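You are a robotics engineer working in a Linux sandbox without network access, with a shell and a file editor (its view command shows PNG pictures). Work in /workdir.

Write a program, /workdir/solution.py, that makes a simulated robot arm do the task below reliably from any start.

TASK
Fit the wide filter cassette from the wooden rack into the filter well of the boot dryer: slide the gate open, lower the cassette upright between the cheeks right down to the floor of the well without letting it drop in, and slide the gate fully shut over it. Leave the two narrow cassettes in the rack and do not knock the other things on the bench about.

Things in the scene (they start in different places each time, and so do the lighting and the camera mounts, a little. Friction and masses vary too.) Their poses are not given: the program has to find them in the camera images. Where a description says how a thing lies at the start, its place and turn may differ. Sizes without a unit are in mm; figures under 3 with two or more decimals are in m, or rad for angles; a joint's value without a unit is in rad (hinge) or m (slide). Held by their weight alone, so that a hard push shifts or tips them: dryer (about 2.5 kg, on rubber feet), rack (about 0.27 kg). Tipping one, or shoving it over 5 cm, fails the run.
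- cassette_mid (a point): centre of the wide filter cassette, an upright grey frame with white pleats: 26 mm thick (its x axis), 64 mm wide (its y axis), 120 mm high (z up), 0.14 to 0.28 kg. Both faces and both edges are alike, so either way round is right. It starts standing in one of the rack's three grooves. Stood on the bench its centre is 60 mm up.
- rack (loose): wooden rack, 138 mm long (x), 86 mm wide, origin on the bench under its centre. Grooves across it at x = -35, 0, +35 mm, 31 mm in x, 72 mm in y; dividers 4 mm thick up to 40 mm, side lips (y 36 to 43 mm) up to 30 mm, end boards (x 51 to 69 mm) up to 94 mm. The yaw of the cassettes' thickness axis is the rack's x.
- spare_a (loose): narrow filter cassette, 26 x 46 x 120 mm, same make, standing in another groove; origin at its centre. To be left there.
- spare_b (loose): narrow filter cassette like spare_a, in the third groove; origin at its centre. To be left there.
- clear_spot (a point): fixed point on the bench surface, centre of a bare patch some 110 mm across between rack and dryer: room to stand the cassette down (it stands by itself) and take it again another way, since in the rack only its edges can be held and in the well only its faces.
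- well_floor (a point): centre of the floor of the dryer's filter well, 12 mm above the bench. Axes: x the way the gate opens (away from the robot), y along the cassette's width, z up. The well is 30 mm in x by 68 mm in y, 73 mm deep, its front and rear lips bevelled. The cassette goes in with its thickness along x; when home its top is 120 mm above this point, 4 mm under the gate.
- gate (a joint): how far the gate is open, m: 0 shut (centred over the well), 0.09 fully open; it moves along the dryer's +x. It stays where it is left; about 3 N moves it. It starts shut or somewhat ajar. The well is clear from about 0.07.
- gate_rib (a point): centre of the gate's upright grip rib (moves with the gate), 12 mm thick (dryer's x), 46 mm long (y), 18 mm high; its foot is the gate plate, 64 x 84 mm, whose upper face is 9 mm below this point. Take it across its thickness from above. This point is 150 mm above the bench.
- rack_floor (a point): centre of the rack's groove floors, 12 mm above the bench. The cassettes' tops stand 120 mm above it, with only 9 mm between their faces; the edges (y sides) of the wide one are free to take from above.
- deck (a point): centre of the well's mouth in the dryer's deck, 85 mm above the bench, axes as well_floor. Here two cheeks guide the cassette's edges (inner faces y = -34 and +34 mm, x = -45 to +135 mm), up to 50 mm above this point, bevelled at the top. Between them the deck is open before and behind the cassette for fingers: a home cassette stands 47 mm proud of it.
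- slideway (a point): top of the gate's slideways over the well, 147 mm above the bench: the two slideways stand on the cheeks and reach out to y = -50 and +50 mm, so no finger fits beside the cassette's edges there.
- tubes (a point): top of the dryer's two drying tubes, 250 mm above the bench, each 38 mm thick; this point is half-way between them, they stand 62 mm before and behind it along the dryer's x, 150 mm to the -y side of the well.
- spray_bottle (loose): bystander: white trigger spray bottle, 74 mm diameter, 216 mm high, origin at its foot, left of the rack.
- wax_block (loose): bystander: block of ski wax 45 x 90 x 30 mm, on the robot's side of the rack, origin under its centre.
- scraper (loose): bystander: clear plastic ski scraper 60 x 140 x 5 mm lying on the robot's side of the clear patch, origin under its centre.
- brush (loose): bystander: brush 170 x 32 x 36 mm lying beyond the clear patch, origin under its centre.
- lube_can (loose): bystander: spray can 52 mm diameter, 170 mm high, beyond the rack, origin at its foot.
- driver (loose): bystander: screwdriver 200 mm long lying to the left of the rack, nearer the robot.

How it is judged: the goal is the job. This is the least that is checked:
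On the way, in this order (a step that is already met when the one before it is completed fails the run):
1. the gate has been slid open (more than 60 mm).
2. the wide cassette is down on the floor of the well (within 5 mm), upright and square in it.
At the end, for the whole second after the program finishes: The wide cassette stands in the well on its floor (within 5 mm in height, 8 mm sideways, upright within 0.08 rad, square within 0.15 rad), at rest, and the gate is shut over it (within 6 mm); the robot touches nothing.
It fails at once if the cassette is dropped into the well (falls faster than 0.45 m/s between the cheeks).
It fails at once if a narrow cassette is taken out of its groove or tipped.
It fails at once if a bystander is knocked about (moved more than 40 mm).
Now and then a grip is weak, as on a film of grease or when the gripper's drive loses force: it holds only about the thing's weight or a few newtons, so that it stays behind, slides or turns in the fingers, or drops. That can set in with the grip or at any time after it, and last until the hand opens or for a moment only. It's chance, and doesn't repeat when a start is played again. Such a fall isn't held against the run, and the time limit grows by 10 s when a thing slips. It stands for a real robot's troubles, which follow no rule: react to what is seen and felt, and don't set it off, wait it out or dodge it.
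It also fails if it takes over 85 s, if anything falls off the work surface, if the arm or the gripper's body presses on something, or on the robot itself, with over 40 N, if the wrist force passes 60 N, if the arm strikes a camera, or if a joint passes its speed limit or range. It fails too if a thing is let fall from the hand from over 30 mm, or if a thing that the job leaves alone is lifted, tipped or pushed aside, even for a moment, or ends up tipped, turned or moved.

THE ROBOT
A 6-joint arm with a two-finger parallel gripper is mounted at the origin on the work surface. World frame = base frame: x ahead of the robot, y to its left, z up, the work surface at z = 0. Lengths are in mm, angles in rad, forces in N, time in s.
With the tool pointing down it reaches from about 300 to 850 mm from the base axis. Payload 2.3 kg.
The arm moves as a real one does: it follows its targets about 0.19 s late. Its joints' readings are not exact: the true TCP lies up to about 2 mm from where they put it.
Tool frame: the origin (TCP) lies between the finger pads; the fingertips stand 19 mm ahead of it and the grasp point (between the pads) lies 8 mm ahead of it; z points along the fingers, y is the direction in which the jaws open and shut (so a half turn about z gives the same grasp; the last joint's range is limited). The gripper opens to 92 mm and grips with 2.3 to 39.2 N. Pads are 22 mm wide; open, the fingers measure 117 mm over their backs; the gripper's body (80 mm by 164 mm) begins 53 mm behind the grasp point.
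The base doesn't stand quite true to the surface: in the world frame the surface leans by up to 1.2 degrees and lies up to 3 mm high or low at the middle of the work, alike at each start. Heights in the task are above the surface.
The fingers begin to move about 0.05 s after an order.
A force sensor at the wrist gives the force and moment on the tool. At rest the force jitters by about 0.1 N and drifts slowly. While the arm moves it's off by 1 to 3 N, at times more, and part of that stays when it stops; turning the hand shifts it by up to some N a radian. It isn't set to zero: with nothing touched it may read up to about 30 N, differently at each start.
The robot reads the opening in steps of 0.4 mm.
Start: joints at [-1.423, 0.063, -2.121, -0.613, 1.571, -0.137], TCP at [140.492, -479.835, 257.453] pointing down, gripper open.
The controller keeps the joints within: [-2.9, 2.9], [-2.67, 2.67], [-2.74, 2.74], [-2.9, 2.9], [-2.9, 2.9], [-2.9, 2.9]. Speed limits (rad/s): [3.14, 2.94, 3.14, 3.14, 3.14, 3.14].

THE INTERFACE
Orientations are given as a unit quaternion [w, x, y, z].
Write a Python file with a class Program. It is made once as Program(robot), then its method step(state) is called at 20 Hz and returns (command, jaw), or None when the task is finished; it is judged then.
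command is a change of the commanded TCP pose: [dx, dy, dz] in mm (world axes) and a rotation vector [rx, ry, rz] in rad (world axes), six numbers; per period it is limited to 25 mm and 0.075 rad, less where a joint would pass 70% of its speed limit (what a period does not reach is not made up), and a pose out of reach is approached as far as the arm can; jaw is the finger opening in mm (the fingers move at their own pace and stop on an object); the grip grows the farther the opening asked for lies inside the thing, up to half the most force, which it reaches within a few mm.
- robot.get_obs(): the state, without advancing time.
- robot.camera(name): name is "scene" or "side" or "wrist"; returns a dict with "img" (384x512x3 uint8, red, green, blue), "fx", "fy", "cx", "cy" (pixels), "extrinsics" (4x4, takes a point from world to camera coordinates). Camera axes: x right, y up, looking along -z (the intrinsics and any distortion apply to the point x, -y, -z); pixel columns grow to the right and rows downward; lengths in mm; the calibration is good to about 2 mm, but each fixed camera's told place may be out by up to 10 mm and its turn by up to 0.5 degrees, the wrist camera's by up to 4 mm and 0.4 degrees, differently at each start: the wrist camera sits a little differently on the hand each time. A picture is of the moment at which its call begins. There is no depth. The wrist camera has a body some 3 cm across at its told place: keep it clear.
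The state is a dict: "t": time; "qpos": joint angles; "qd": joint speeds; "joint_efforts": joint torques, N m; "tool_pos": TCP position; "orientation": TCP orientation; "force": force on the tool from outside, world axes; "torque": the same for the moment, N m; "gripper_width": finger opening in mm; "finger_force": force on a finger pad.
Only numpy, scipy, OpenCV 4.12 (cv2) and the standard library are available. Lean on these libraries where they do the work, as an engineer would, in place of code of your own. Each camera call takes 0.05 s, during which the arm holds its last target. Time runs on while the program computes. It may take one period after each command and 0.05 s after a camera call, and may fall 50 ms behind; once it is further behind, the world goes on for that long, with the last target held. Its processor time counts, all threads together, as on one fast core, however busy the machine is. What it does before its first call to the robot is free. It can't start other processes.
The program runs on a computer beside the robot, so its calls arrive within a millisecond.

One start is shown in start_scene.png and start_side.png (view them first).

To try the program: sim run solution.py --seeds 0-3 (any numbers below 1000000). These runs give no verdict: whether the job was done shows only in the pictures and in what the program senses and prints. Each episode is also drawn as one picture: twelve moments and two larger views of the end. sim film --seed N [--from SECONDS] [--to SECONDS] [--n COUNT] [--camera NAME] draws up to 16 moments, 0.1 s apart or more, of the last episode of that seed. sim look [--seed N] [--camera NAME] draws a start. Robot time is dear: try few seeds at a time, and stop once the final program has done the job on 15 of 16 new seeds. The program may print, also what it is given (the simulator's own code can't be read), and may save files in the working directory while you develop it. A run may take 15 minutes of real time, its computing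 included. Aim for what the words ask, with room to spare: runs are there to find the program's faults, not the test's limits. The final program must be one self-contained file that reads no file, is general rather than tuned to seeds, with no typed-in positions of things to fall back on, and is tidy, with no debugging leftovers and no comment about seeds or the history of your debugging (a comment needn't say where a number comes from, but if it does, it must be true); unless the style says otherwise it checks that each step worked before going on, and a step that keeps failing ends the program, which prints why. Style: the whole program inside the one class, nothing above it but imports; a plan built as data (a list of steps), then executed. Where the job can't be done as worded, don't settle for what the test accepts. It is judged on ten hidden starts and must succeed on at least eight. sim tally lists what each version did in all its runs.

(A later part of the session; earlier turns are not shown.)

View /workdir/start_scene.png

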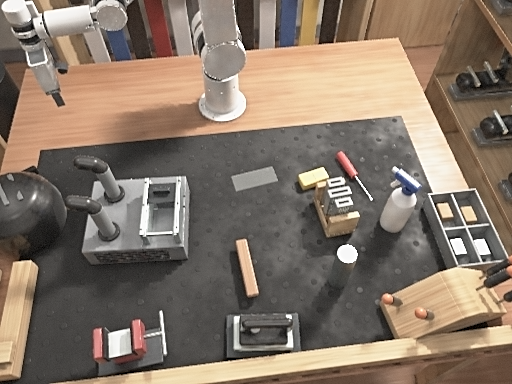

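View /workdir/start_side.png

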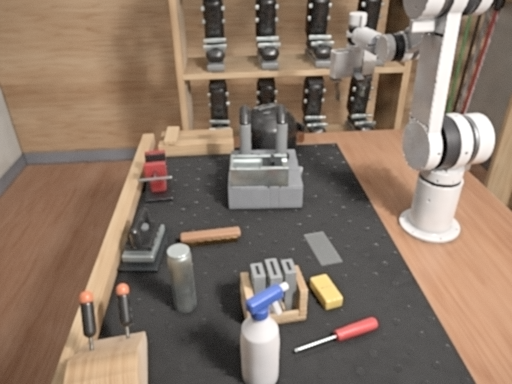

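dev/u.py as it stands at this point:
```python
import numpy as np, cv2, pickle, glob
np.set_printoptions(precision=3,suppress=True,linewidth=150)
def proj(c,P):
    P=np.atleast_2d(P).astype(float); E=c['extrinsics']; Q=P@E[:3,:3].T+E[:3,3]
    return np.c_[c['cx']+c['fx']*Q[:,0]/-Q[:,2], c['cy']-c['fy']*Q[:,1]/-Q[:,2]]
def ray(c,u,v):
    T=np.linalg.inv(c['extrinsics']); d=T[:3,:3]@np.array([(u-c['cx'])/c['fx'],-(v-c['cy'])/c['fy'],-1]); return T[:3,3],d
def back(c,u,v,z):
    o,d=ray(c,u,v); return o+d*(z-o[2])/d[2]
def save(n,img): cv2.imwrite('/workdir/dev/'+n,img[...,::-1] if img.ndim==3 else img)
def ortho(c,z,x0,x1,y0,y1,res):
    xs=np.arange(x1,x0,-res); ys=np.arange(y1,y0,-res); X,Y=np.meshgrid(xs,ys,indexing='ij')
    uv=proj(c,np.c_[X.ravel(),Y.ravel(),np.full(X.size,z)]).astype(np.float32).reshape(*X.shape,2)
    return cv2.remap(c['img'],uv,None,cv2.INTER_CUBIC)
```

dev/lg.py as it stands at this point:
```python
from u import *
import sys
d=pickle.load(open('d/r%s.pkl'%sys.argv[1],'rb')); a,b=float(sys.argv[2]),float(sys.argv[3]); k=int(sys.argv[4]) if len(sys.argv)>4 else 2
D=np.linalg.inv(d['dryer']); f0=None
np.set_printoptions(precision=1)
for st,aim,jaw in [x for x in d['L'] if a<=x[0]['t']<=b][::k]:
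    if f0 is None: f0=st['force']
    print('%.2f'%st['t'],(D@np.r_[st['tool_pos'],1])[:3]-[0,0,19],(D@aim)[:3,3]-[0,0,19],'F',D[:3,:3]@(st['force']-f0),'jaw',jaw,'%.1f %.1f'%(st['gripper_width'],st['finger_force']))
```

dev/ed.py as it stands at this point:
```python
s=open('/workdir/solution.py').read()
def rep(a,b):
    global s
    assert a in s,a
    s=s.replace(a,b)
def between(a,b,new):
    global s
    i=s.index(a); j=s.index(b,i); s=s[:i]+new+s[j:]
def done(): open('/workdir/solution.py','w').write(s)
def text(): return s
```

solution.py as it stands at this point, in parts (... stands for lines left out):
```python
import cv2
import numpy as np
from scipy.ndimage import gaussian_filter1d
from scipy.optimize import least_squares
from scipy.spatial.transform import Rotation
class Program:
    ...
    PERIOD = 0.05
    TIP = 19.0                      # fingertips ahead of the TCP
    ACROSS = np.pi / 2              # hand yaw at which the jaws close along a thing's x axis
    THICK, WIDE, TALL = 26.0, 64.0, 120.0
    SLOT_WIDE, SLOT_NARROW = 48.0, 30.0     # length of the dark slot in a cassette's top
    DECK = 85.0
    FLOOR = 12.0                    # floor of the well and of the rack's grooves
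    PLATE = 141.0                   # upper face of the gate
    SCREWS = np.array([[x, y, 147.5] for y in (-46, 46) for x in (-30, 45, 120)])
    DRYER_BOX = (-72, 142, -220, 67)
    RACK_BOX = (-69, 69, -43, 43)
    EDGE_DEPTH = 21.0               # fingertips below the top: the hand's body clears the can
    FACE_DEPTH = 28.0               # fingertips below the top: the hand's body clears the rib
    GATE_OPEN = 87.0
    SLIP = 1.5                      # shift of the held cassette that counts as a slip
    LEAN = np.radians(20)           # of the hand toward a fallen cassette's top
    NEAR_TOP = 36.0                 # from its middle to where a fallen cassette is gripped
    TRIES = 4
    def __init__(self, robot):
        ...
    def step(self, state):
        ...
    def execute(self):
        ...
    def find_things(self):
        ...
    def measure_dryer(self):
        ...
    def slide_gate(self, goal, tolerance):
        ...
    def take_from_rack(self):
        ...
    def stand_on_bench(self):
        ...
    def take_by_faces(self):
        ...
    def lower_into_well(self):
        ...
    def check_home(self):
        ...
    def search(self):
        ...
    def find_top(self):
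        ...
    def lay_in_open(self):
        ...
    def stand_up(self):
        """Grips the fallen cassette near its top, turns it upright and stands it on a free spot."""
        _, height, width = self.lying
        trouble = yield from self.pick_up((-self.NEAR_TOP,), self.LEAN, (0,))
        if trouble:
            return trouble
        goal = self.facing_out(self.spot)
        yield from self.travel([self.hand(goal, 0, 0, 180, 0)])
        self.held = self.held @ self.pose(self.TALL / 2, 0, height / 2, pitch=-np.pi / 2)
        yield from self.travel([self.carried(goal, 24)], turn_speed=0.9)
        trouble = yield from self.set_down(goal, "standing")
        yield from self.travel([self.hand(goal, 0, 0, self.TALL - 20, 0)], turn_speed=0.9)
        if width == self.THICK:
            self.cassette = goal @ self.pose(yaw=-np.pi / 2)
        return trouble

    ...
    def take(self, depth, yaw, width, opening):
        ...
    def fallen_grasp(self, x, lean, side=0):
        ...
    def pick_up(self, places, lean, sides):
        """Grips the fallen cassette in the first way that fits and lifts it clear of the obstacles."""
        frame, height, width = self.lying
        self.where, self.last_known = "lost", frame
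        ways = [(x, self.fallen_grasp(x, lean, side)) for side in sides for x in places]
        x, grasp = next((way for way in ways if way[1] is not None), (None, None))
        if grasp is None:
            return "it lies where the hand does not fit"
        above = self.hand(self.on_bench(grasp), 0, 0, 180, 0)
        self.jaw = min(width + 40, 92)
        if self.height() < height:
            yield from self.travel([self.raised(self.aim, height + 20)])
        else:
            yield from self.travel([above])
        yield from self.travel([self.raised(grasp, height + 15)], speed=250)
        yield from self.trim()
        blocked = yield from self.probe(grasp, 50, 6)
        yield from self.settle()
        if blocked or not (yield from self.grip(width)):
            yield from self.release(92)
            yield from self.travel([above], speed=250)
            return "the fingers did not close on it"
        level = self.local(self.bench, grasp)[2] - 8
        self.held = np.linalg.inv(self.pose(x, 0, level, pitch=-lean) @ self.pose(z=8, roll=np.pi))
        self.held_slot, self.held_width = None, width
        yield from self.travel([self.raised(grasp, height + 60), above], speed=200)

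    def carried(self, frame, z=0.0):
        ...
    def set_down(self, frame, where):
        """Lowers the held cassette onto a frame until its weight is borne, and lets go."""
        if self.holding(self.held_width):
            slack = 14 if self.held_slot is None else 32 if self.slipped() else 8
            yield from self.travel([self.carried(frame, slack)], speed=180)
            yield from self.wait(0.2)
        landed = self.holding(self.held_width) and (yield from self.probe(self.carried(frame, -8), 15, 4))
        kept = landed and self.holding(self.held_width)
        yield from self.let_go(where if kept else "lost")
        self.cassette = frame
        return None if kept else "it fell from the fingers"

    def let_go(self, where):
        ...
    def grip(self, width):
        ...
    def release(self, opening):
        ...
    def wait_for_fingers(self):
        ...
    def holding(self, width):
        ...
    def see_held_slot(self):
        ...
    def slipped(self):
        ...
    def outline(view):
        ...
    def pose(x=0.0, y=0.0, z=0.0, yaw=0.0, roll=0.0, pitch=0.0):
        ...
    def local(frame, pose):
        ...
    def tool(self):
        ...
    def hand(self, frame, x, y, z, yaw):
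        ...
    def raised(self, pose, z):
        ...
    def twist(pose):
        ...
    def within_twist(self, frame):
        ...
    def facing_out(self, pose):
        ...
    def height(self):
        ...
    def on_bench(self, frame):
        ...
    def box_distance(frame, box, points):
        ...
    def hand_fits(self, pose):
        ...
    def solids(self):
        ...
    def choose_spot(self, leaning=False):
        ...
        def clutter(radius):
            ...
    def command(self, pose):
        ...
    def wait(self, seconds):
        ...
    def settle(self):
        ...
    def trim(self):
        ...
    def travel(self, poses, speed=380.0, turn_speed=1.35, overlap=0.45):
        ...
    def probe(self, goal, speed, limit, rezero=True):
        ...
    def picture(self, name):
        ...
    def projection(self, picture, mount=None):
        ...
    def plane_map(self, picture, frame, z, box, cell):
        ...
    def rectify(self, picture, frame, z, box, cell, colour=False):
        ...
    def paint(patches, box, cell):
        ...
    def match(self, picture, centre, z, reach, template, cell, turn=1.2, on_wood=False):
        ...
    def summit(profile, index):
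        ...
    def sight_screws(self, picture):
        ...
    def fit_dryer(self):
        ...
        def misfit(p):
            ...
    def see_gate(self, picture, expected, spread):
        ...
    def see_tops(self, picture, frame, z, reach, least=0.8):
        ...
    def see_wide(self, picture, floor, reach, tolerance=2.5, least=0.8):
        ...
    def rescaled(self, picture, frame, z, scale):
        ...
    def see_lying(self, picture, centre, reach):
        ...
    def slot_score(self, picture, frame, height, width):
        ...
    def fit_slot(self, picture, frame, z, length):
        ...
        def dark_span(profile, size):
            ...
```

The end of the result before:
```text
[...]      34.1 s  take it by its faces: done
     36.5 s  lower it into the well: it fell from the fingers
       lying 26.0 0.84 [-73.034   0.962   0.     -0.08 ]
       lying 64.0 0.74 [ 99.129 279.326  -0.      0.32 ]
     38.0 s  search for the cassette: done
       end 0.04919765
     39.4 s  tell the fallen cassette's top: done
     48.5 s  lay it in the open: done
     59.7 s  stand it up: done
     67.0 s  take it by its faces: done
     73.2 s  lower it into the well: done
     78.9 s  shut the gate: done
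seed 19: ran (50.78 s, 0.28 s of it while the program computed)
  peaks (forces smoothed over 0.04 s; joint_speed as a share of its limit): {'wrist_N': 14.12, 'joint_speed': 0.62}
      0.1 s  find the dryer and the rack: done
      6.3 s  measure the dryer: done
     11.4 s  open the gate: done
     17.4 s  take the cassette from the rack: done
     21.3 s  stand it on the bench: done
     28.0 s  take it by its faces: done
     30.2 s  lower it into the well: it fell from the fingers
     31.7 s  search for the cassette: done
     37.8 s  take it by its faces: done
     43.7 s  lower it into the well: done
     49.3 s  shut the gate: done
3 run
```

```bash
cd /workdir/dev; python3 -c "
from u import *
d=pickle.load(open('d/r18.pkl','rb')); L=d['L']
F=np.array([s['force'] for s,a,j in L]); T=np.array([s['t'] for s,a,j in L]); m=np.linalg.norm(F-np.median(F,0),axis=1)
for i in np.where(m>10)[0]: print(round(T[i],2),round(m[i],1),L[i][0]['tool_pos'],L[i][1][:3,3],L[i][2])
Q=np.array([s['qpos'] for s,a,j in L]); print(Q.min(0),Q.max(0))
V=np.abs([s['qd'] for s,a,j in L]); print([(round(T[i],1),int(V[i].argmax())) for i in np.where(V.max(1)>2.0)[0]])
"; cd ..; sim film --seed 18 --from 37 --to 64 --n 16 --camera side
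```

View /workdir/pics/part_0_18.png

```text
26.73 10.2 [509.863 -29.127 119.505] [509.441 -28.89  119.498] 50.0
26.78 14.2 [510.365 -29.232 119.489] [509.441 -28.89  119.498] 50.0
26.83 16.1 [510.696 -29.295 119.471] [509.441 -28.89  119.498] 50.0
26.88 11.8 [510.669 -29.294 119.486] [509.441 -28.89  119.498] 50.0
56.87 13.6 [518.145 -29.628  98.808] [517.794 -29.53   98.802] 50.0
56.92 17.7 [518.162 -29.583  98.753] [517.794 -29.53   98.802] 50.0
56.97 28.0 [518.66  -29.546  98.578] [517.794 -29.53   98.802] 50.0
57.02 38.4 [519.519 -29.407  97.638] [517.794 -29.53   98.802] 50.0
57.07 37.0 [520.53  -29.455  95.962] [517.794 -29.53   98.802] 50.0
57.12 33.9 [521.004 -29.481  94.121] [517.794 -29.53   98.802] 84.0
57.17 32.3 [520.91  -29.473  92.509] [517.794 -29.53   98.802] 84.0
72.62 10.6 [ 563.688 -210.849  123.906] [ 562.683 -209.687  123.931] 12.0
[-1.423 -0.099 -2.616 -2.389  1.482 -1.875] [ 0.229  1.151 -0.843  0.879  1.636  0.677]
[(np.float64(49.4), 3), (np.float64(53.2), 3), (np.float64(53.2), 3), (np.float64(53.3), 3), (np.float64(53.3), 3), (np.float64(53.4), 3), (np.float64(53.4), 3)]
picture: /workdir/pics/part_1_18.png
```

```text
The path /workdir/pics/part_0_18.png does not exist. Please provide a valid path.
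```

View /workdir/pics/part_1_18.png

```bash
cd /workdir/dev; python3 lg.py 18 54.6 58 2
```

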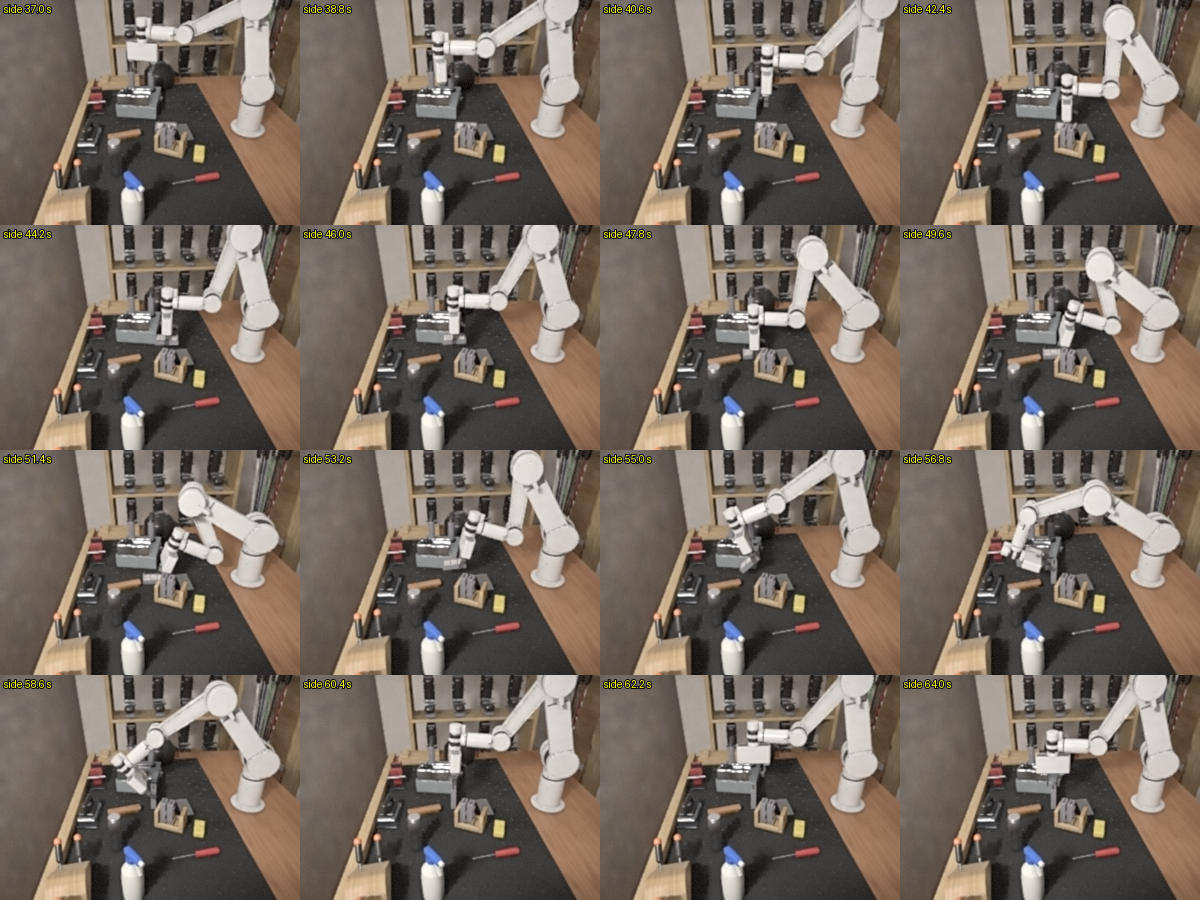

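```text
54.62 [-94.4 164.4 155.9] [-92.  164.8 158.9] F [0. 0. 0.] jaw 50.0 63.8 19.6
54.72 [-93.5 164.5 151.9] [-91.2 164.9 153.7] F [ 0.3 -0.8  0. ] jaw 50.0 63.8 19.6
54.82 [-92.5 164.7 147.4] [-90.4 165.1 148.2] F [-0.3 -0.6 -1. ] jaw 50.0 63.8 19.6
54.92 [-91.5 164.8 142.5] [-89.5 165.3 142.6] F [ 0.9  0.7 -1.3] jaw 50.0 63.8 19.6
55.02 [-90.4 165.  137.2] [-88.6 165.4 137. ] F [-0.9 -0.5 -1. ] jaw 50.0 63.8 19.6
55.12 [-89.4 165.2 131.8] [-87.7 165.6 131.5] F [-1.  -0.5  0.7] jaw 50.0 63.8 19.6
55.22 [-88.3 165.3 126.2] [-86.9 165.7 126.3] F [-1.   0.8 -0.3] jaw 50.0 63.8 19.6
55.32 [-87.3 165.5 120.7] [-86.1 165.8 121.3] F [-1.7 -0.5 -0.8] jaw 50.0 63.8 19.6
55.42 [-86.4 165.7 115.4] [-85.4 166.  116.8] F [-0.8 -1.  -0.4] jaw 50.0 63.8 19.6
55.52 [-85.5 165.8 110.2] [-84.7 166.1 112.9] F [-0.2 -0.3  1. ] jaw 50.0 63.8 19.6
55.62 [-84.7 165.9 105.5] [-84.2 166.2 109.5] F [-0.8 -0.4 -0.2] jaw 50.0 63.8 19.6
55.72 [-83.9 166.  101.3] [-83.8 166.2 106.9] F [ 0.3 -1.8 -0.3] jaw 50.0 63.8 19.6
55.82 [-83.4 166.1  97.6] [-83.5 166.3 105. ] F [-0.6 -1.4  0.5] jaw 50.0 63.8 19.6
55.92 [-82.9 166.2  94.5] [-83.3 166.3 103.9] F [-1.3 -0.9 -0. ] jaw 50.0 63.8 19.6
56.02 [-82.6 166.3  92.2] [-83.3 166.3 103.6] F [ 0.1 -0.5  0.7] jaw 50.0 63.8 19.6
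56.12 [-82.4 166.3  90.7] [-83.3 166.3  98.6] F [-0.5 -0.1  0.4] jaw 50.0 63.8 19.6
56.22 [-82.4 166.3  89.8] [-83.2 166.3  93.6] F [-0.8 -0.2  0.6] jaw 50.0 63.8 19.6
56.32 [-82.9 166.3  87.5] [-83.2 166.3  93.6] F [-1.5 -0.4  0.9] jaw 50.0 63.8 19.6
56.42 [-82.9 166.3  84.1] [-83.2 166.3  93.6] F [-0.5 -0.6  0.4] jaw 50.0 63.8 19.6
56.52 [-83.2 166.3  82. ] [-83.2 166.3  92.2] F [-0.9 -0.9  0.5] jaw 50.0 63.8 19.6
56.62 [-82.9 166.3  81.2] [-83.2 166.3  90.7] F [-0.5 -0.6  0.8] jaw 50.0 63.8 19.6
56.72 [-82.6 166.3  80.2] [-83.2 166.4  89.2] F [-0.6 -0.7  0.6] jaw 50.0 63.8 19.6
56.82 [-82.7 166.3  78.6] [-83.2 166.4  87.8] F [-0.8 -0.6  0.6] jaw 50.0 63.8 19.6
56.92 [-82.8 166.4  78. ] [-83.2 166.4  78.1] F [ 1.1  0.3 18.5] jaw 50.0 63.8 19.6
57.02 [-81.6 166.9  76.9] [-83.2 166.4  78.1] F [ 3.7  3.8 38.9] jaw 50.0 63.8 19.6
57.12 [-80.1 167.1  73.4] [-83.2 166.4  78.1] F [ 5.1  3.6 34.1] jaw 84.0 63.8 19.6
57.22 [-80.8 166.9  69.3] [-83.2 166.4  78.1] F [ 0.2 -0.3  3.4] jaw 84.0 66.5 0.0
57.32 [-83.4 166.7  65.4] [-83.2 166.4  78.1] F [-1.  -0.9  1.9] jaw 84.0 78.2 0.0
57.42 [-83.5 166.7  64.6] [-83.2 166.4  78.1] F [-0.7 -0.5  2.1] jaw 84.0 83.2 0.0
57.52 [-83.5 166.7  64.6] [-83.2 166.4  78.1] F [-0.8 -0.8  2.2] jaw 84.0 84.0 0.0
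57.62 [-83.4 166.7  64.6] [-83.3 166.4  78.2] F [-0.7 -0.6  2.2] jaw 84.0 84.0 0.0
57.72 [-82.9 166.7  64.7] [-83.5 166.3  78.5] F [-0.8 -0.8  2. ] jaw 84.0 84.0 0.0
57.82 [-81.8 166.7  64.8] [-83.8 166.3  79.1] F [-0.7 -0.7  2. ] jaw 84.0 84.0 0.0
57.92 [-82.1 166.5  64.8] [-84.2 166.2  79.9] F [-1.  -0.9  2.1] jaw 84.0 84.0 0.0
```

```bash
cd /workdir/dev; python3 - <<'E'
from ed import *
import ed,re
rep('''        yield from self.travel([self.hand(goal, 0, 0, 180, 0)])
''','''        yield from self.travel([self.hand(goal, 0, 0, 180, 0)])
        yield from self.settle()
''')
rep('''            yield from self.travel([self.carried(frame, slack)], speed=180)
            yield from self.wait(0.2)
''','''            yield from self.travel([self.carried(frame, slack)], speed=180)
            yield from self.settle()
''')
rep("self.travel([self.raised(grasp, height + 15)], speed=250)","self.travel([self.raised(grasp, height + 15)], speed=200, turn_speed=0.5)")
rep("self.travel([self.raised(grasp, height + 60), above], speed=200)","self.travel([self.raised(grasp, height + 50), above], speed=170, turn_speed=0.5)")
ed.s=re.sub(r'\n +print\("   .*','',ed.s); ed.s=re.sub(r'\n +self\.dbg = .*','',ed.s)
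done()
E
cat ../solution.py; awk 'length>110' ../solution.py | wc -l
```

```text
import cv2
import numpy as np
from scipy.ndimage import gaussian_filter1d
from scipy.optimize import least_squares
from scipy.spatial.transform import Rotation


class Program:
    """Moves the wide filter cassette from the rack into the boot dryer and shuts the gate.

    Lengths are in mm. Poses are 4x4 matrices. The frame of a thing has its origin on the bench
    and its z axis normal to the bench, so z in any such frame is a height above the bench.
    """

    PERIOD = 0.05
    TIP = 19.0                      # fingertips ahead of the TCP
    ACROSS = np.pi / 2              # hand yaw at which the jaws close along a thing's x axis
    THICK, WIDE, TALL = 26.0, 64.0, 120.0
    SLOT_WIDE, SLOT_NARROW = 48.0, 30.0     # length of the dark slot in a cassette's top
    DECK = 85.0
    FLOOR = 12.0                    # floor of the well and of the rack's grooves
    PLATE = 141.0                   # upper face of the gate
    SCREWS = np.array([[x, y, 147.5] for y in (-46, 46) for x in (-30, 45, 120)])
    DRYER_BOX = (-72, 142, -220, 67)
    RACK_BOX = (-69, 69, -43, 43)
    EDGE_DEPTH = 21.0               # fingertips below the top: the hand's body clears the can
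    FACE_DEPTH = 28.0               # fingertips below the top: the hand's body clears the rib
    GATE_OPEN = 87.0
    SLIP = 1.5                      # shift of the held cassette that counts as a slip
    LEAN = np.radians(20)           # of the hand toward a fallen cassette's top
    NEAR_TOP = 36.0                 # from its middle to where a fallen cassette is gripped
    TRIES = 4

    def __init__(self, robot):
        cv2.setNumThreads(1)
        # (name, action, where the cassette must be for the step to apply, step to go back to)
        search = "search for the cassette"
        self.plan = [
            ("find the dryer and the rack", self.find_things, None, None),
            ("measure the dryer", self.measure_dryer, None, None),
            ("open the gate", lambda: self.slide_gate(self.GATE_OPEN, 8), None, None),
            (search, self.search, "lost", search),
            ("tell the fallen cassette's top", self.find_top, "lying", search),
            ("lay it in the open", self.lay_in_open, "lying cramped", search),
            ("stand it up", self.stand_up, "lying free", search),
            ("take the cassette from the rack", self.take_from_rack, "in the rack", search),
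            ("stand it on the bench", self.stand_on_bench, "held by edges", search),
            ("take it by its faces", self.take_by_faces, "standing", search),
            ("lower it into the well", self.lower_into_well, "held by faces", search),
            ("see that it is home", self.check_home, "in the well", search),
            ("shut the gate", lambda: self.slide_gate(0.0, 3), None, None),
        ]
        self.robot = robot
        self.state = robot.get_obs()
        self.aim = self.tool()
        self.jaw = 92.0
        self.bench = np.eye(4)
        self.mount = np.eye(4)      # correction of the wrist camera's told pose
        self.sightings = []
        self.grooves_known = False
        self.where = "in the rack"
        self.script = self.execute()

    def step(self, state):
        self.state = state
        if state["finger_force"] > 1:
            self.last_known = self.tool()
        command = next(self.script, None)
        return None if command is None else (command, self.jaw)

    def execute(self):
        """Runs the plan. An action returns None if it worked and otherwise says what is wrong."""
        names = [entry[0] for entry in self.plan]
        failures = dict.fromkeys(names, 0)
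        index = 0
        while index < len(self.plan):
            name, action, needs, back = self.plan[index]
            index += 1
            if needs not in (None, self.where):
                continue
            trouble = yield from action()
            print(f"{self.state['t']:5.1f} s  {name}: {trouble or 'done'}")
            if trouble:
                failures[name] += 1
                if failures[name] >= self.TRIES:
                    print(f"Giving up, cannot {name}: {trouble}")
                    return
                index = names.index(back or name)

    # ---------------------------------------------------------------- steps of the plan

    def find_things(self):
        """Rough poses of the dryer and the rack from the scene camera."""
        yield from self.wait(self.PERIOD)
        self.scene = self.picture("scene")
        middle = self.pose(540, 0)
        slideways = [(-45, 135, -50, -36, 1), (-45, 135, 36, 50, 1), (127, 135, -36, 36, 0.7),
                     (0, 30, -34, 34, -0.5)]
        self.dryer, dryer_score = self.match(
            self.scene, middle, 147, (330, 520), self.paint(slideways, (-60, 150, -66, 66), 3), 3)
        tops = [(x + a, x + b, -w, w, v) for x in (-35, 0, 35)
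                for a, b, w, v in ((-13, 13, 26, 1), (-4, 4, 18, 0))]
        self.rack, rack_score = self.match(
            self.scene, middle, 132, (300, 520), self.paint(tops, (-54, 54, -32, 32), 3), 3,
            on_wood=True)
        self.spot = self.last_known = self.rack
        if dryer_score < 0.35 or rack_score < 0.2:
            return f"poor match (dryer {dryer_score:.2f}, rack {rack_score:.2f})"

    def measure_dryer(self):
        """Sights the slideways' screws with the hand turned two ways."""
        for x, y, z, yaw in ((0, 10, 255, -0.7), (45, -40, 205, self.ACROSS)):
            view = self.hand(self.dryer, x, y, z, yaw)
            route = [view] if self.sightings else [self.raised(self.aim, 305), self.raised(view, 305), view]
            yield from self.travel(route)
            yield from self.settle()
            picture = self.picture("wrist")
            if not self.sight_screws(picture):
                return "the slideways' screws are not where the dryer was seen"
        self.gate = self.see_gate(picture, 20, 25)

    def slide_gate(self, goal, tolerance):
        at = lambda x, z, y=0: self.hand(self.dryer, x, y, z, self.ACROSS)
        self.jaw = 44.0
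        yield from self.travel([self.raised(self.aim, 178), at(self.gate, 178), at(self.gate, 164)], overlap=0.25)
        if (yield from self.probe(at(self.gate, self.PLATE + 5), 25, 8)):
            trouble = "the fingers met something beside the rib"
        elif not (yield from self.grip(12)):
            trouble = "the rib is not between the fingers"
        else:
            trouble = None
            near = goal + 5 * np.sign(self.gate - goal)
            if not (yield from self.probe(at(near, self.PLATE + 5), 80, 15)):
                yield from self.probe(at(goal, self.PLATE + 5), 15, 10)
            yield from self.wait(0.2)
        yield from self.release(34)
        x = self.local(self.dryer, self.aim)[0]
        yield from self.travel([at(x, 175)], speed=200)
        self.jaw = 92.0
        yield from self.travel([at(x, 200, -30)])
        yield from self.settle()
        picture = self.picture("wrist")
        self.sight_screws(picture)
        self.gate = self.see_gate(picture, x, 0 if trouble else 4)
        if abs(self.gate - goal) > tolerance:
            return trouble or f"the gate stands at {self.gate:.0f} mm"

    def take_from_rack(self):
        top = self.FLOOR + self.TALL
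        self.jaw = 92.0
        yield from self.travel([self.raised(self.aim, 200), self.hand(self.rack, -55, 0, 200, 0)])
        yield from self.settle()
        picture = self.picture("wrist")
        tops = self.see_tops(picture, self.rack, top, 95)
        if not self.grooves_known:
            if len(tops) != 3:
                self.rack = self.rack if not tops else tops[0][0]
                return f"{len(tops)} cassettes seen in the rack"
            places = np.array([self.local(self.rack, frame) for frame, _ in tops])
            centre = self.rack @ self.pose(*places[:, :2].mean(0), 0, places[:, 3].mean())
            span = np.ptp([self.local(centre, frame)[0] for frame, _ in tops])
            self.rack = self.rescaled(picture, centre, top, span / 70)
            self.grooves_known = True
            tops = self.see_tops(picture, self.rack, top, 95)
        wide = [frame for frame, length in tops if abs(length - self.SLOT_WIDE) < 3]
        if len(wide) != 1:
            self.where = "lost"
            return "the wide cassette is not standing in the rack"
        self.cassette = wide[0] @ self.pose(z=self.FLOOR)
        self.spot, self.low_route = self.choose_spot()
        trouble = yield from self.take(self.EDGE_DEPTH, 0, self.WIDE, 88)
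        if trouble:
            return trouble
        x, y = self.local(self.rack, self.cassette)[:2]
        clear = self.rack @ self.pose(x - np.clip(x / 12, -3, 3), y, 55)
        yield from self.travel([self.carried(self.cassette, 30), self.carried(clear)], speed=120)
        yield from self.wait(0.15)
        if self.slipped():
            yield from self.travel([self.carried(self.cassette, 35)], speed=120)
            yield from self.set_down(self.cassette, "in the rack")
            return "it slipped in the fingers"
        self.where = "held by edges"

    def stand_on_bench(self):
        if self.low_route:
            x = self.local(self.rack, self.aim)[0]
            yield from self.travel([self.carried(self.rack @ self.pose(x, -90), 55),
                                    self.carried(self.spot, 50)], speed=170, overlap=0.2)
        else:
            yield from self.travel([self.raised(self.aim, 190 + self.TALL - self.EDGE_DEPTH),
                                    self.carried(self.spot, 190)], speed=220, overlap=0.2)
        return (yield from self.set_down(self.spot, "standing"))

    def take_by_faces(self):
        self.jaw = 92.0
        if np.cos(self.twist(self.cassette) + 0.75) < 0:
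            self.cassette = self.cassette @ self.pose(yaw=np.pi)
        above = max(self.local(self.bench, self.cassette)[2] + self.TALL + 30, 172)
        view = self.raised(self.hand(self.cassette, 0, -40, 0, self.ACROSS), above)
        yield from self.travel([self.raised(self.aim, above), view], overlap=0.3)
        yield from self.settle()
        seen = self.see_wide(self.picture("wrist"), self.cassette, 60)
        if seen is None:
            self.where = "lost"
            return "it is not standing where it was left"
        self.cassette = seen
        trouble = yield from self.take(self.FACE_DEPTH, self.ACROSS, self.THICK, 48)
        if trouble:
            return trouble
        yield from self.travel([self.raised(self.carried(self.cassette), 175 + self.TALL - self.FACE_DEPTH)],
                               speed=280)
        if self.slipped():
            yield from self.set_down(self.cassette, "standing")
            return "it slipped in the fingers"
        self.where = "held by faces"

    def lower_into_well(self):
        at = lambda bottom: self.carried(self.dryer, bottom)
        yield from self.travel([at(175)], speed=280)
        yield from self.trim()
        # (height of the foot, speed): slow past the cheeks' bevels and the well's lips, and onto the floor
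        legs = [(140, 70), (127, 30), (91, 70), (76, 30), (self.FLOOR + 6, 70), (self.FLOOR - 8, 12)]
        if self.slipped():
            legs = [(self.FLOOR + self.FACE_DEPTH, 35), (self.FLOOR - 8, 15)]
        landed, self.unloaded = False, self.state["force"]
        for bottom, speed in legs:
            if landed or not self.holding(self.THICK):
                break
            landed = yield from self.probe(at(bottom), speed, 6, rezero=False)
        if not self.holding(self.THICK):
            yield from self.let_go("lost")
            return "it fell from the fingers"
        bottom = self.local(self.dryer, self.tool() @ self.held)[2]
        if not landed or bottom > self.FLOOR + self.FACE_DEPTH:
            yield from self.travel([at(175)], speed=120)
            yield from self.travel([self.carried(self.spot, 175)], speed=250)
            yield from self.set_down(self.spot, "standing")
            return f"it stopped {bottom - self.FLOOR:.0f} mm above the floor"
        yield from self.let_go("home" if bottom < self.FLOOR + 3 else "in the well")

    def check_home(self):
        """Checks by eye on a cassette that was not felt to land on the well's floor."""
        view = self.hand(self.dryer, 10, -45, 185, self.ACROSS)
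        yield from self.travel([self.raised(self.aim, max(178, self.height())), view], overlap=0.3)
        self.jaw = 92.0
        yield from self.settle()
        seen = self.see_wide(self.picture("wrist"), self.dryer @ self.pose(z=self.FLOOR), 45)
        if seen is None or np.abs(self.local(self.dryer, seen)[[0, 1, 3]] / (6, 6, 0.15)).max() > 1:
            self.where = "lost"
            return "its top is not where a seated cassette's is"
        self.where = "home"

    def search(self):
        """Looks down on where the cassette was last known to be, and then on the bench around."""
        self.jaw = 92.0
        for centre in map(self.facing_out, (self.last_known, self.spot, self.dryer)):
            view = self.hand(centre, -20, 0, 290, 0.5)
            yield from self.travel([self.raised(self.aim, max(self.height(), 260)), view], overlap=0.3)
            yield from self.settle()
            picture = self.picture("wrist")
            for floor in (self.FLOOR / 2, self.DECK):
                seen = self.see_wide(picture, centre @ self.pose(z=floor), 220, tolerance=4, least=0.86)
                if seen is None:
                    continue
                self.cassette = seen
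                if floor == self.DECK:
                    self.where = "standing"
                elif self.box_distance(self.rack, self.RACK_BOX, seen[:3, 3]) == 0:
                    self.where = "in the rack"
                elif self.box_distance(self.dryer, self.DRYER_BOX, seen[:3, 3]) == 0:
                    self.where = "in the well"
                else:
                    self.cassette, self.where = self.on_bench(seen), "standing"
                return None
            self.lying = self.see_lying(picture, centre, 220)
            if self.lying:
                self.where = "lying"
                return None
        return "it is nowhere to be seen upright or lying level"

    def find_top(self):
        """Looks for the slot on the fallen cassette's ends and turns its frame to run from top to foot."""
        frame, height, width = self.lying
        ends = sorted((frame, frame @ self.pose(yaw=np.pi)), key=lambda end: abs(self.twist(end)))
        scores = [0.0, 0.45]
        for index, end in enumerate(ends):
            reach = np.hypot(*end[:2, 3])
            back = np.clip(reach - 320 if index else 760 - reach, 100, 185)
            yield from self.travel([self.hand(self.within_twist(end @ self.pose(x=back)), 0, 0, 195, 0)])
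            yield from self.settle()
            scores[index] = self.slot_score(self.picture("wrist"), end, height, width)
            if not 0.3 < scores[0] < 0.65:
                break
< truncated lines 294-615 >
...ft, turn))
            end, last = begin + duration, duration
        for tick in range(1, int(np.ceil(end / self.PERIOD)) + 1):
            pose = start.copy()
            for begin, duration, shift, turn in legs:
                share = (1 - np.cos(np.pi * np.clip((tick * self.PERIOD - begin) / duration, 0, 1))) / 2
                pose[:3, 3] += share * shift
                pose[:3, :3] = Rotation.from_rotvec(share * turn).as_matrix() @ pose[:3, :3]
            yield self.command(pose)

    def probe(self, goal, speed, limit, rezero=True):
        """Moves straight to the goal's place; stops and returns True if a force opposes that."""
        start = self.aim
        shift = goal[:3, 3] - start[:3, 3]
        length = np.linalg.norm(shift)
        axis = -shift / max(length, 1e-6)
        if rezero:
            self.unloaded = self.state["force"].copy()
        count = int(np.ceil(length / speed / self.PERIOD))
        for tick in range(1, count + 1):
            pose = start.copy()
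            pose[:3, 3] += shift * tick / count
            yield self.command(pose)
            if (self.state["force"] - self.unloaded) @ axis > limit:
                pose = pose.copy()
                pose[:3, 3] += axis * ((self.state["tool_pos"] - pose[:3, 3]) @ axis)
                yield self.command(pose)
                yield from self.wait(0.2)
                return True
        return False

    # ---------------------------------------------------------------- vision

    def picture(self, name):
        self.state = self.robot.get_obs()
        shot = self.robot.camera(name)
        flip = np.diag([1.0, -1.0, -1.0, 1.0])
        return {"img": shot["img"], "wrist": name == "wrist", "told": flip @ shot["extrinsics"],
                "K": np.array([[shot["fx"], 0, shot["cx"]], [0, shot["fy"], shot["cy"]], [0, 0, 1]])}

    def projection(self, picture, mount=None):
        mount = self.mount if mount is None else mount
        return picture["K"] @ (mount @ picture["told"] if picture["wrist"] else picture["told"])[:3]

    def plane_map(self, picture, frame, z, box, cell):
        """Homography from the cells of a level rectangle of a frame to a picture's pixels."""
        cells = np.array([[cell, 0, box[0]], [0, cell, box[2]], [0, 0, z], [0, 0, 1]])
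        return self.projection(picture) @ frame @ cells

    def rectify(self, picture, frame, z, box, cell, colour=False):
        """The picture as a plan of the level z of a frame: columns along x, rows along y."""
        size = (round((box[1] - box[0]) / cell) + 1, round((box[3] - box[2]) / cell) + 1)
        image = picture["img"] if colour else cv2.cvtColor(picture["img"], cv2.COLOR_RGB2GRAY)
        return cv2.warpPerspective(image, self.plane_map(picture, frame, z, box, cell), size,
                                   flags=cv2.INTER_LINEAR | cv2.WARP_INVERSE_MAP,
                                   borderMode=cv2.BORDER_REPLICATE).astype(np.float32)

    @staticmethod
    def paint(patches, box, cell):
        """Template of rectangles (x0, x1, y0, y1, shade), with the box it covers."""
        x, y = np.meshgrid(np.arange(box[0], box[1] + cell / 2, cell), np.arange(box[2], box[3] + cell / 2, cell))
        image = np.zeros(x.shape)
        for x0, x1, y0, y1, shade in patches:
            cover = (np.clip(np.minimum(x - x0, x1 - x) / cell + 0.5, 0, 1)
                     * np.clip(np.minimum(y - y0, y1 - y) / cell + 0.5, 0, 1))
            image += cover * (shade - image)
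        return cv2.GaussianBlur(image.astype(np.float32), (0, 0), 0.7), box

    def match(self, picture, centre, z, reach, template, cell, turn=1.2, on_wood=False):
        """Pose and score of the best fit of a template within reach (x, y) of a centre."""
        image, box = template
        best, best_score = centre, -1.0
        for yaw in np.arange(-turn, turn + 0.01, 0.08):
            frame = centre @ self.pose(yaw=yaw)
            half = np.abs(self.pose(yaw=yaw)[:2, :2]) @ reach
            area = (-half[0], half[0], -half[1], half[1])
            view = self.rectify(picture, frame, z, area, cell, colour=on_wood)
            grey = cv2.cvtColor(view, cv2.COLOR_RGB2GRAY) if on_wood else view
            score = cv2.matchTemplate(grey, image, cv2.TM_CCOEFF_NORMED)
            if on_wood:
                red, green, blue = cv2.split(view)
                wood = ((red > 1.2 * blue + 10) & (red > 1.04 * green) & (red < 1.6 * green)).astype(np.float32)
                offset = image.shape[0] // 2, image.shape[1] // 2
                around = cv2.blur(wood, (200 // cell, 110 // cell))[offset[0]:, offset[1]:]
                inside = cv2.blur(wood, (90 // cell, 40 // cell))[offset[0]:, offset[1]:]
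                weight = np.minimum(around / 0.08, 1) * (1 - inside)
                score *= weight[:score.shape[0], :score.shape[1]]
            _, peak, _, (column, row) = cv2.minMaxLoc(score)
            if peak > best_score:
                best = frame @ self.pose(area[0] + column * cell - box[0], area[2] + row * cell - box[2])
                best_score = peak
        return best, best_score

    @staticmethod
    def summit(profile, index):
        """Place of a profile's peak near an index, to a fraction of a sample."""
        index = int(np.clip(index, 1, len(profile) - 2))
        a, b, c = profile[index - 1:index + 2]
        return index + np.clip((a - c) / 2 / min(a - 2 * b + c, -1e-9), -1, 1)

    def sight_screws(self, picture):
        """Finds the slideways' screws in a wrist picture and refits the dryer to all sightings."""
        cell, box = 0.5, (-70, 160, -86, 86)
        view = self.rectify(picture, self.dryer, self.SCREWS[0, 2], box, cell)
        radius = np.hypot(*np.meshgrid(*[np.arange(-8, 9) * cell] * 2))
        dot = np.clip((radius - 2.7) / 1.6 + 0.5, 0, 1).astype(np.float32)
        score = np.pad(cv2.matchTemplate(view, dot, cv2.TM_CCOEFF_NORMED), 8)
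        tolerant = cv2.dilate(np.maximum(score, 0) ** 2, np.ones((5, 5)))
        span, turns = (10, [0.0]) if self.sightings else (28, np.arange(-0.12, 0.121, 0.015))
        n, best = round(span / cell), (-1.0, None)
        for turn in turns:
            places = (self.SCREWS - [45, 0, 0]) @ self.pose(yaw=turn)[:2, :3].T + [45, 0]
            cells = np.round((places - box[::2]) / cell).astype(int)
            votes = sum(tolerant[r - n:r + n + 1, c - n:c + n + 1] for c, r in cells)
            _, peak, _, shift = cv2.minMaxLoc(cv2.blur(votes, (3, 3)))
            if peak > best[0]:
                best = peak, cells + shift - n
        seen, found = [], []
        for screw, (c, r) in enumerate(best[1]):
            _, peak, _, (dc, dr) = cv2.minMaxLoc(score[r - 5:r + 6, c - 5:c + 6])
            c, r = c + dc - 5, r + dr - 5
            if peak > 0.65:
                seen.append(screw)
                found.append([self.summit(score[r], c), self.summit(score[:, c], r)])
        if len(seen) < (3 if len(self.sightings) > 1 else 4):
            return False
        to_pixels = self.plane_map(picture, self.dryer, self.SCREWS[0, 2], box, cell)
        del self.sightings[2:]
        self.sightings.append((picture, seen, cv2.perspectiveTransform(np.array([found]), to_pixels)[0]))
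        self.fit_dryer()
        return True

    def fit_dryer(self):
        """Fits the dryer's pose, the bench's lean and the wrist camera's seat to the sightings."""
        screws = np.c_[self.SCREWS, np.ones(6)]
        spread = np.array([2.5, 2.5, 2.5, 0.004, 0.004, 0.004])

        def misfit(p):
            dryer, mount, play = self.pose(*p[:6]), self.pose(*p[6:12]), p[12:].reshape(-1, 3)
            errors = [p[2:3] / 4, p[4:6] / 0.012, p[6:12] / spread, play.ravel() / 0.4]
            for (picture, seen, pixels), shift in zip(self.sightings, play):
                q = (screws[seen] + np.r_[shift, 0]) @ (self.projection(picture, mount) @ dryer).T
                errors.append((q[:, :2] / q[:, 2:] - pixels).ravel() / 0.3)
            return np.concatenate(errors)

        guess = np.r_[self.local(np.eye(4), self.dryer), np.zeros(8 + 3 * len(self.sightings))]
        fit = least_squares(misfit, guess, x_scale="jac", loss="soft_l1", f_scale=2)
        self.dryer, self.mount = self.pose(*fit.x[:6]), self.pose(*fit.x[6:12])
        self.bench = self.dryer @ self.pose(yaw=-fit.x[3])
        self.rack = self.on_bench(self.rack)

    def see_gate(self, picture, expected, spread):
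        """How far the gate is open: its plate has two edges that run from slideway to slideway."""
        cell, box = 0.5, (-39, 127, -36, 36)
        view = np.log(self.rectify(picture, self.dryer, self.PLATE, box, cell) + 10)
        rise = gaussian_filter1d(gaussian_filter1d(view, 3, axis=0), 1.5, axis=1, order=1)
        edge = np.maximum(np.abs(rise) - gaussian_filter1d(np.abs(rise), 6, axis=1), 0)
        length = round(64 / cell)
        paired = np.tanh(np.minimum(edge[:, :-length], edge[:, length:]) / 0.02)
        score = paired.mean(0) + paired[:20].mean(0) + paired[-20:].mean(0)
        openings = box[0] + 32 + cell * np.arange(len(score))
        score *= np.where(np.abs(openings - expected) < spread, 2, 1)
        return openings[np.argmax(score)]

    def see_tops(self, picture, frame, z, reach, least=0.8):
        """Frames and slot lengths of the cassettes whose tops are at height z near a frame."""
        view = cv2.GaussianBlur(self.rectify(picture, frame, z, (-reach, reach, -reach, reach), 1), (0, 0), 0.7)
        filled = cv2.morphologyEx(view, cv2.MORPH_CLOSE, cv2.getStructuringElement(cv2.MORPH_ELLIPSE, (15, 15)))
        dark = (view < 0.78 * filled).astype(np.uint8)
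        tops = []
        for outline in cv2.findContours(dark, cv2.RETR_LIST, cv2.CHAIN_APPROX_SIMPLE)[0]:
            (x, y), (a, b), degrees = cv2.minAreaRect(outline)
            if not (4 < min(a, b) < 12 and 22 < max(a, b) < 58):
                continue
            yaw = (np.radians(degrees + (90 if a > b else 0)) + np.pi / 2) % np.pi - np.pi / 2
            guess = frame @ self.pose(x - reach, y - reach, 0, yaw)
            slot, score = self.fit_slot(picture, guess, z, max(a, b) + 1)
            if score > least:
                tops.append((score, guess @ self.pose(slot[0], slot[1], 0, slot[2]), slot[3]))
        return [top[1:] for top in sorted(tops, key=lambda top: -top[0])[:3]]

    def see_wide(self, picture, floor, reach, tolerance=2.5, least=0.8):
        """Frame of the wide cassette if it stands at the level of a frame, otherwise None."""
        for frame, length in self.see_tops(picture, floor, self.TALL, reach, least):
            if abs(length - self.SLOT_WIDE) < tolerance:
                return frame

    def rescaled(self, picture, frame, z, scale):
        """Corrects a frame for the height at which a thing, seen at level z, looks so much larger."""
        eye = np.linalg.inv(self.mount @ picture["told"])[:3, 3]
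        moved = frame.copy()
        moved[:3, 3] += (eye - (frame @ [0, 0, z, 1])[:3]) * np.clip(1 - 1 / scale, -0.03, 0.03)
        return moved

    def see_lying(self, picture, centre, reach):
        """Frame (x along its length), height and width of the fallen cassette, or None."""
        image = picture["img"]
        others = (np.ptp(image, axis=2) > 12 + 0.15 * image.max(2)).astype(np.uint8)
        for frame, (x0, x1, y0, y1), top in self.solids():
            corners = np.array([(x, y, z, 1) for x in (x0, x1) for y in (y0, y1) for z in (0, top)])
            q = corners @ (self.projection(picture) @ frame).T
            cv2.fillConvexPoly(others, cv2.convexHull((q[:, :2] / q[:, 2:]).astype(np.int32)), 1)
        others[225:, :165] = others[225:, 295:] = others[305:] = 1      # the open hand
        others = cv2.dilate(others, np.ones((7, 7))) > 0
        grey = cv2.cvtColor(image, cv2.COLOR_RGB2GRAY)
        pleats = cv2.GaussianBlur(cv2.absdiff(grey, cv2.medianBlur(grey, 5)), (0, 0), 1.5)
        best, best_margin = None, 0.0
        for height, width, shade, level, half, least in (
                (self.THICK, self.WIDE, np.minimum(pleats, 12), 4, (52, 25), 0.68),
                (self.WIDE, self.THICK, grey, int(np.median(grey[~others])) + 20, (60, 13), 0.75)):
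            shade = np.where(others, level, np.maximum(shade, level)).astype(np.uint8)
            template = self.paint([(-half[0], half[0], -half[1], half[1], 1)],
                                  (-70, 70, -half[1] - 13, half[1] + 13), 2)
            frame, score = self.match(dict(picture, img=cv2.merge([shade] * 3)), centre, height,
                                      (reach, reach), template, 2, turn=1.6)
            if score - least > best_margin:
                best, best_margin = (frame, height, width), score - least
        return best

    def slot_score(self, picture, frame, height, width):
        """How clearly the end of the lying cassette that faces the frame's +x shows the slot."""
        end = frame @ self.pose(self.TALL / 2, 0, height / 2, pitch=np.pi / 2)
        if width == self.WIDE:
            slot, box = (-4, 4, -24, 24, -1), (-10, 10, -29, 29)
        else:
            slot, box = (-24, 24, -4, 4, -1), (-29, 5, -10, 10)     # the upper half is seldom hidden
        view = self.rectify(picture, end, 0, np.add(box, (-8, 8, -4, 4)), 1)
        template = self.paint([slot], box, 1)[0]
        across = lambda image: gaussian_filter1d(image, 2, axis=0, order=1)     # blind to the end's upper rim
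        score = cv2.matchTemplate(across(view), across(template), cv2.TM_CCOEFF_NORMED).max()
        return score

    def fit_slot(self, picture, frame, z, length):
        """(x, y, yaw, length) of the slot near a frame's origin, and how much it looks like one."""
        cell, slot = 0.25, np.array([0.0, 0.0, 0.0, length])

        def dark_span(profile, size):
            rise = gaussian_filter1d(profile, 2, order=1)
            middle = (len(profile) - 1) / 2
            offset = (np.arange(len(profile)) - middle) * cell
            a, b = (self.summit(sign * rise, np.argmax(sign * rise * (np.abs(offset - sign * size / 2) < 3.5)))
                    for sign in (-1, 1))
            return ((a + b) / 2 - middle) * cell, (b - a) * cell

        for _ in range(3):
            half = round(slot[3] / 2) + 5
            box = (-9, 9, -half, half)
            view = self.rectify(picture, frame @ self.pose(slot[0], slot[1], 0, slot[2]), z, box, cell)
            inner = np.array_split(view[round(8 / cell):-round(8 / cell)], 2)
            near, far = (dark_span(part.mean(0), 8)[0] for part in inner)
            y, slot[3] = dark_span(view[:, round(6.5 / cell):-round(6.5 / cell)].mean(1), slot[3])
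            slot[:2] += self.pose(yaw=slot[2])[:2, :2] @ [(near + far) / 2, y]
            slot[2] += (near - far) / (half - 8)
            if slot[3] < 20:
                return slot, 0.0
        ideal = self.paint([(-4, 4, -slot[3] / 2, slot[3] / 2, -1)], box, cell)[0]
        return slot, np.corrcoef(view.ravel(), ideal.ravel())[0, 1]
7
```

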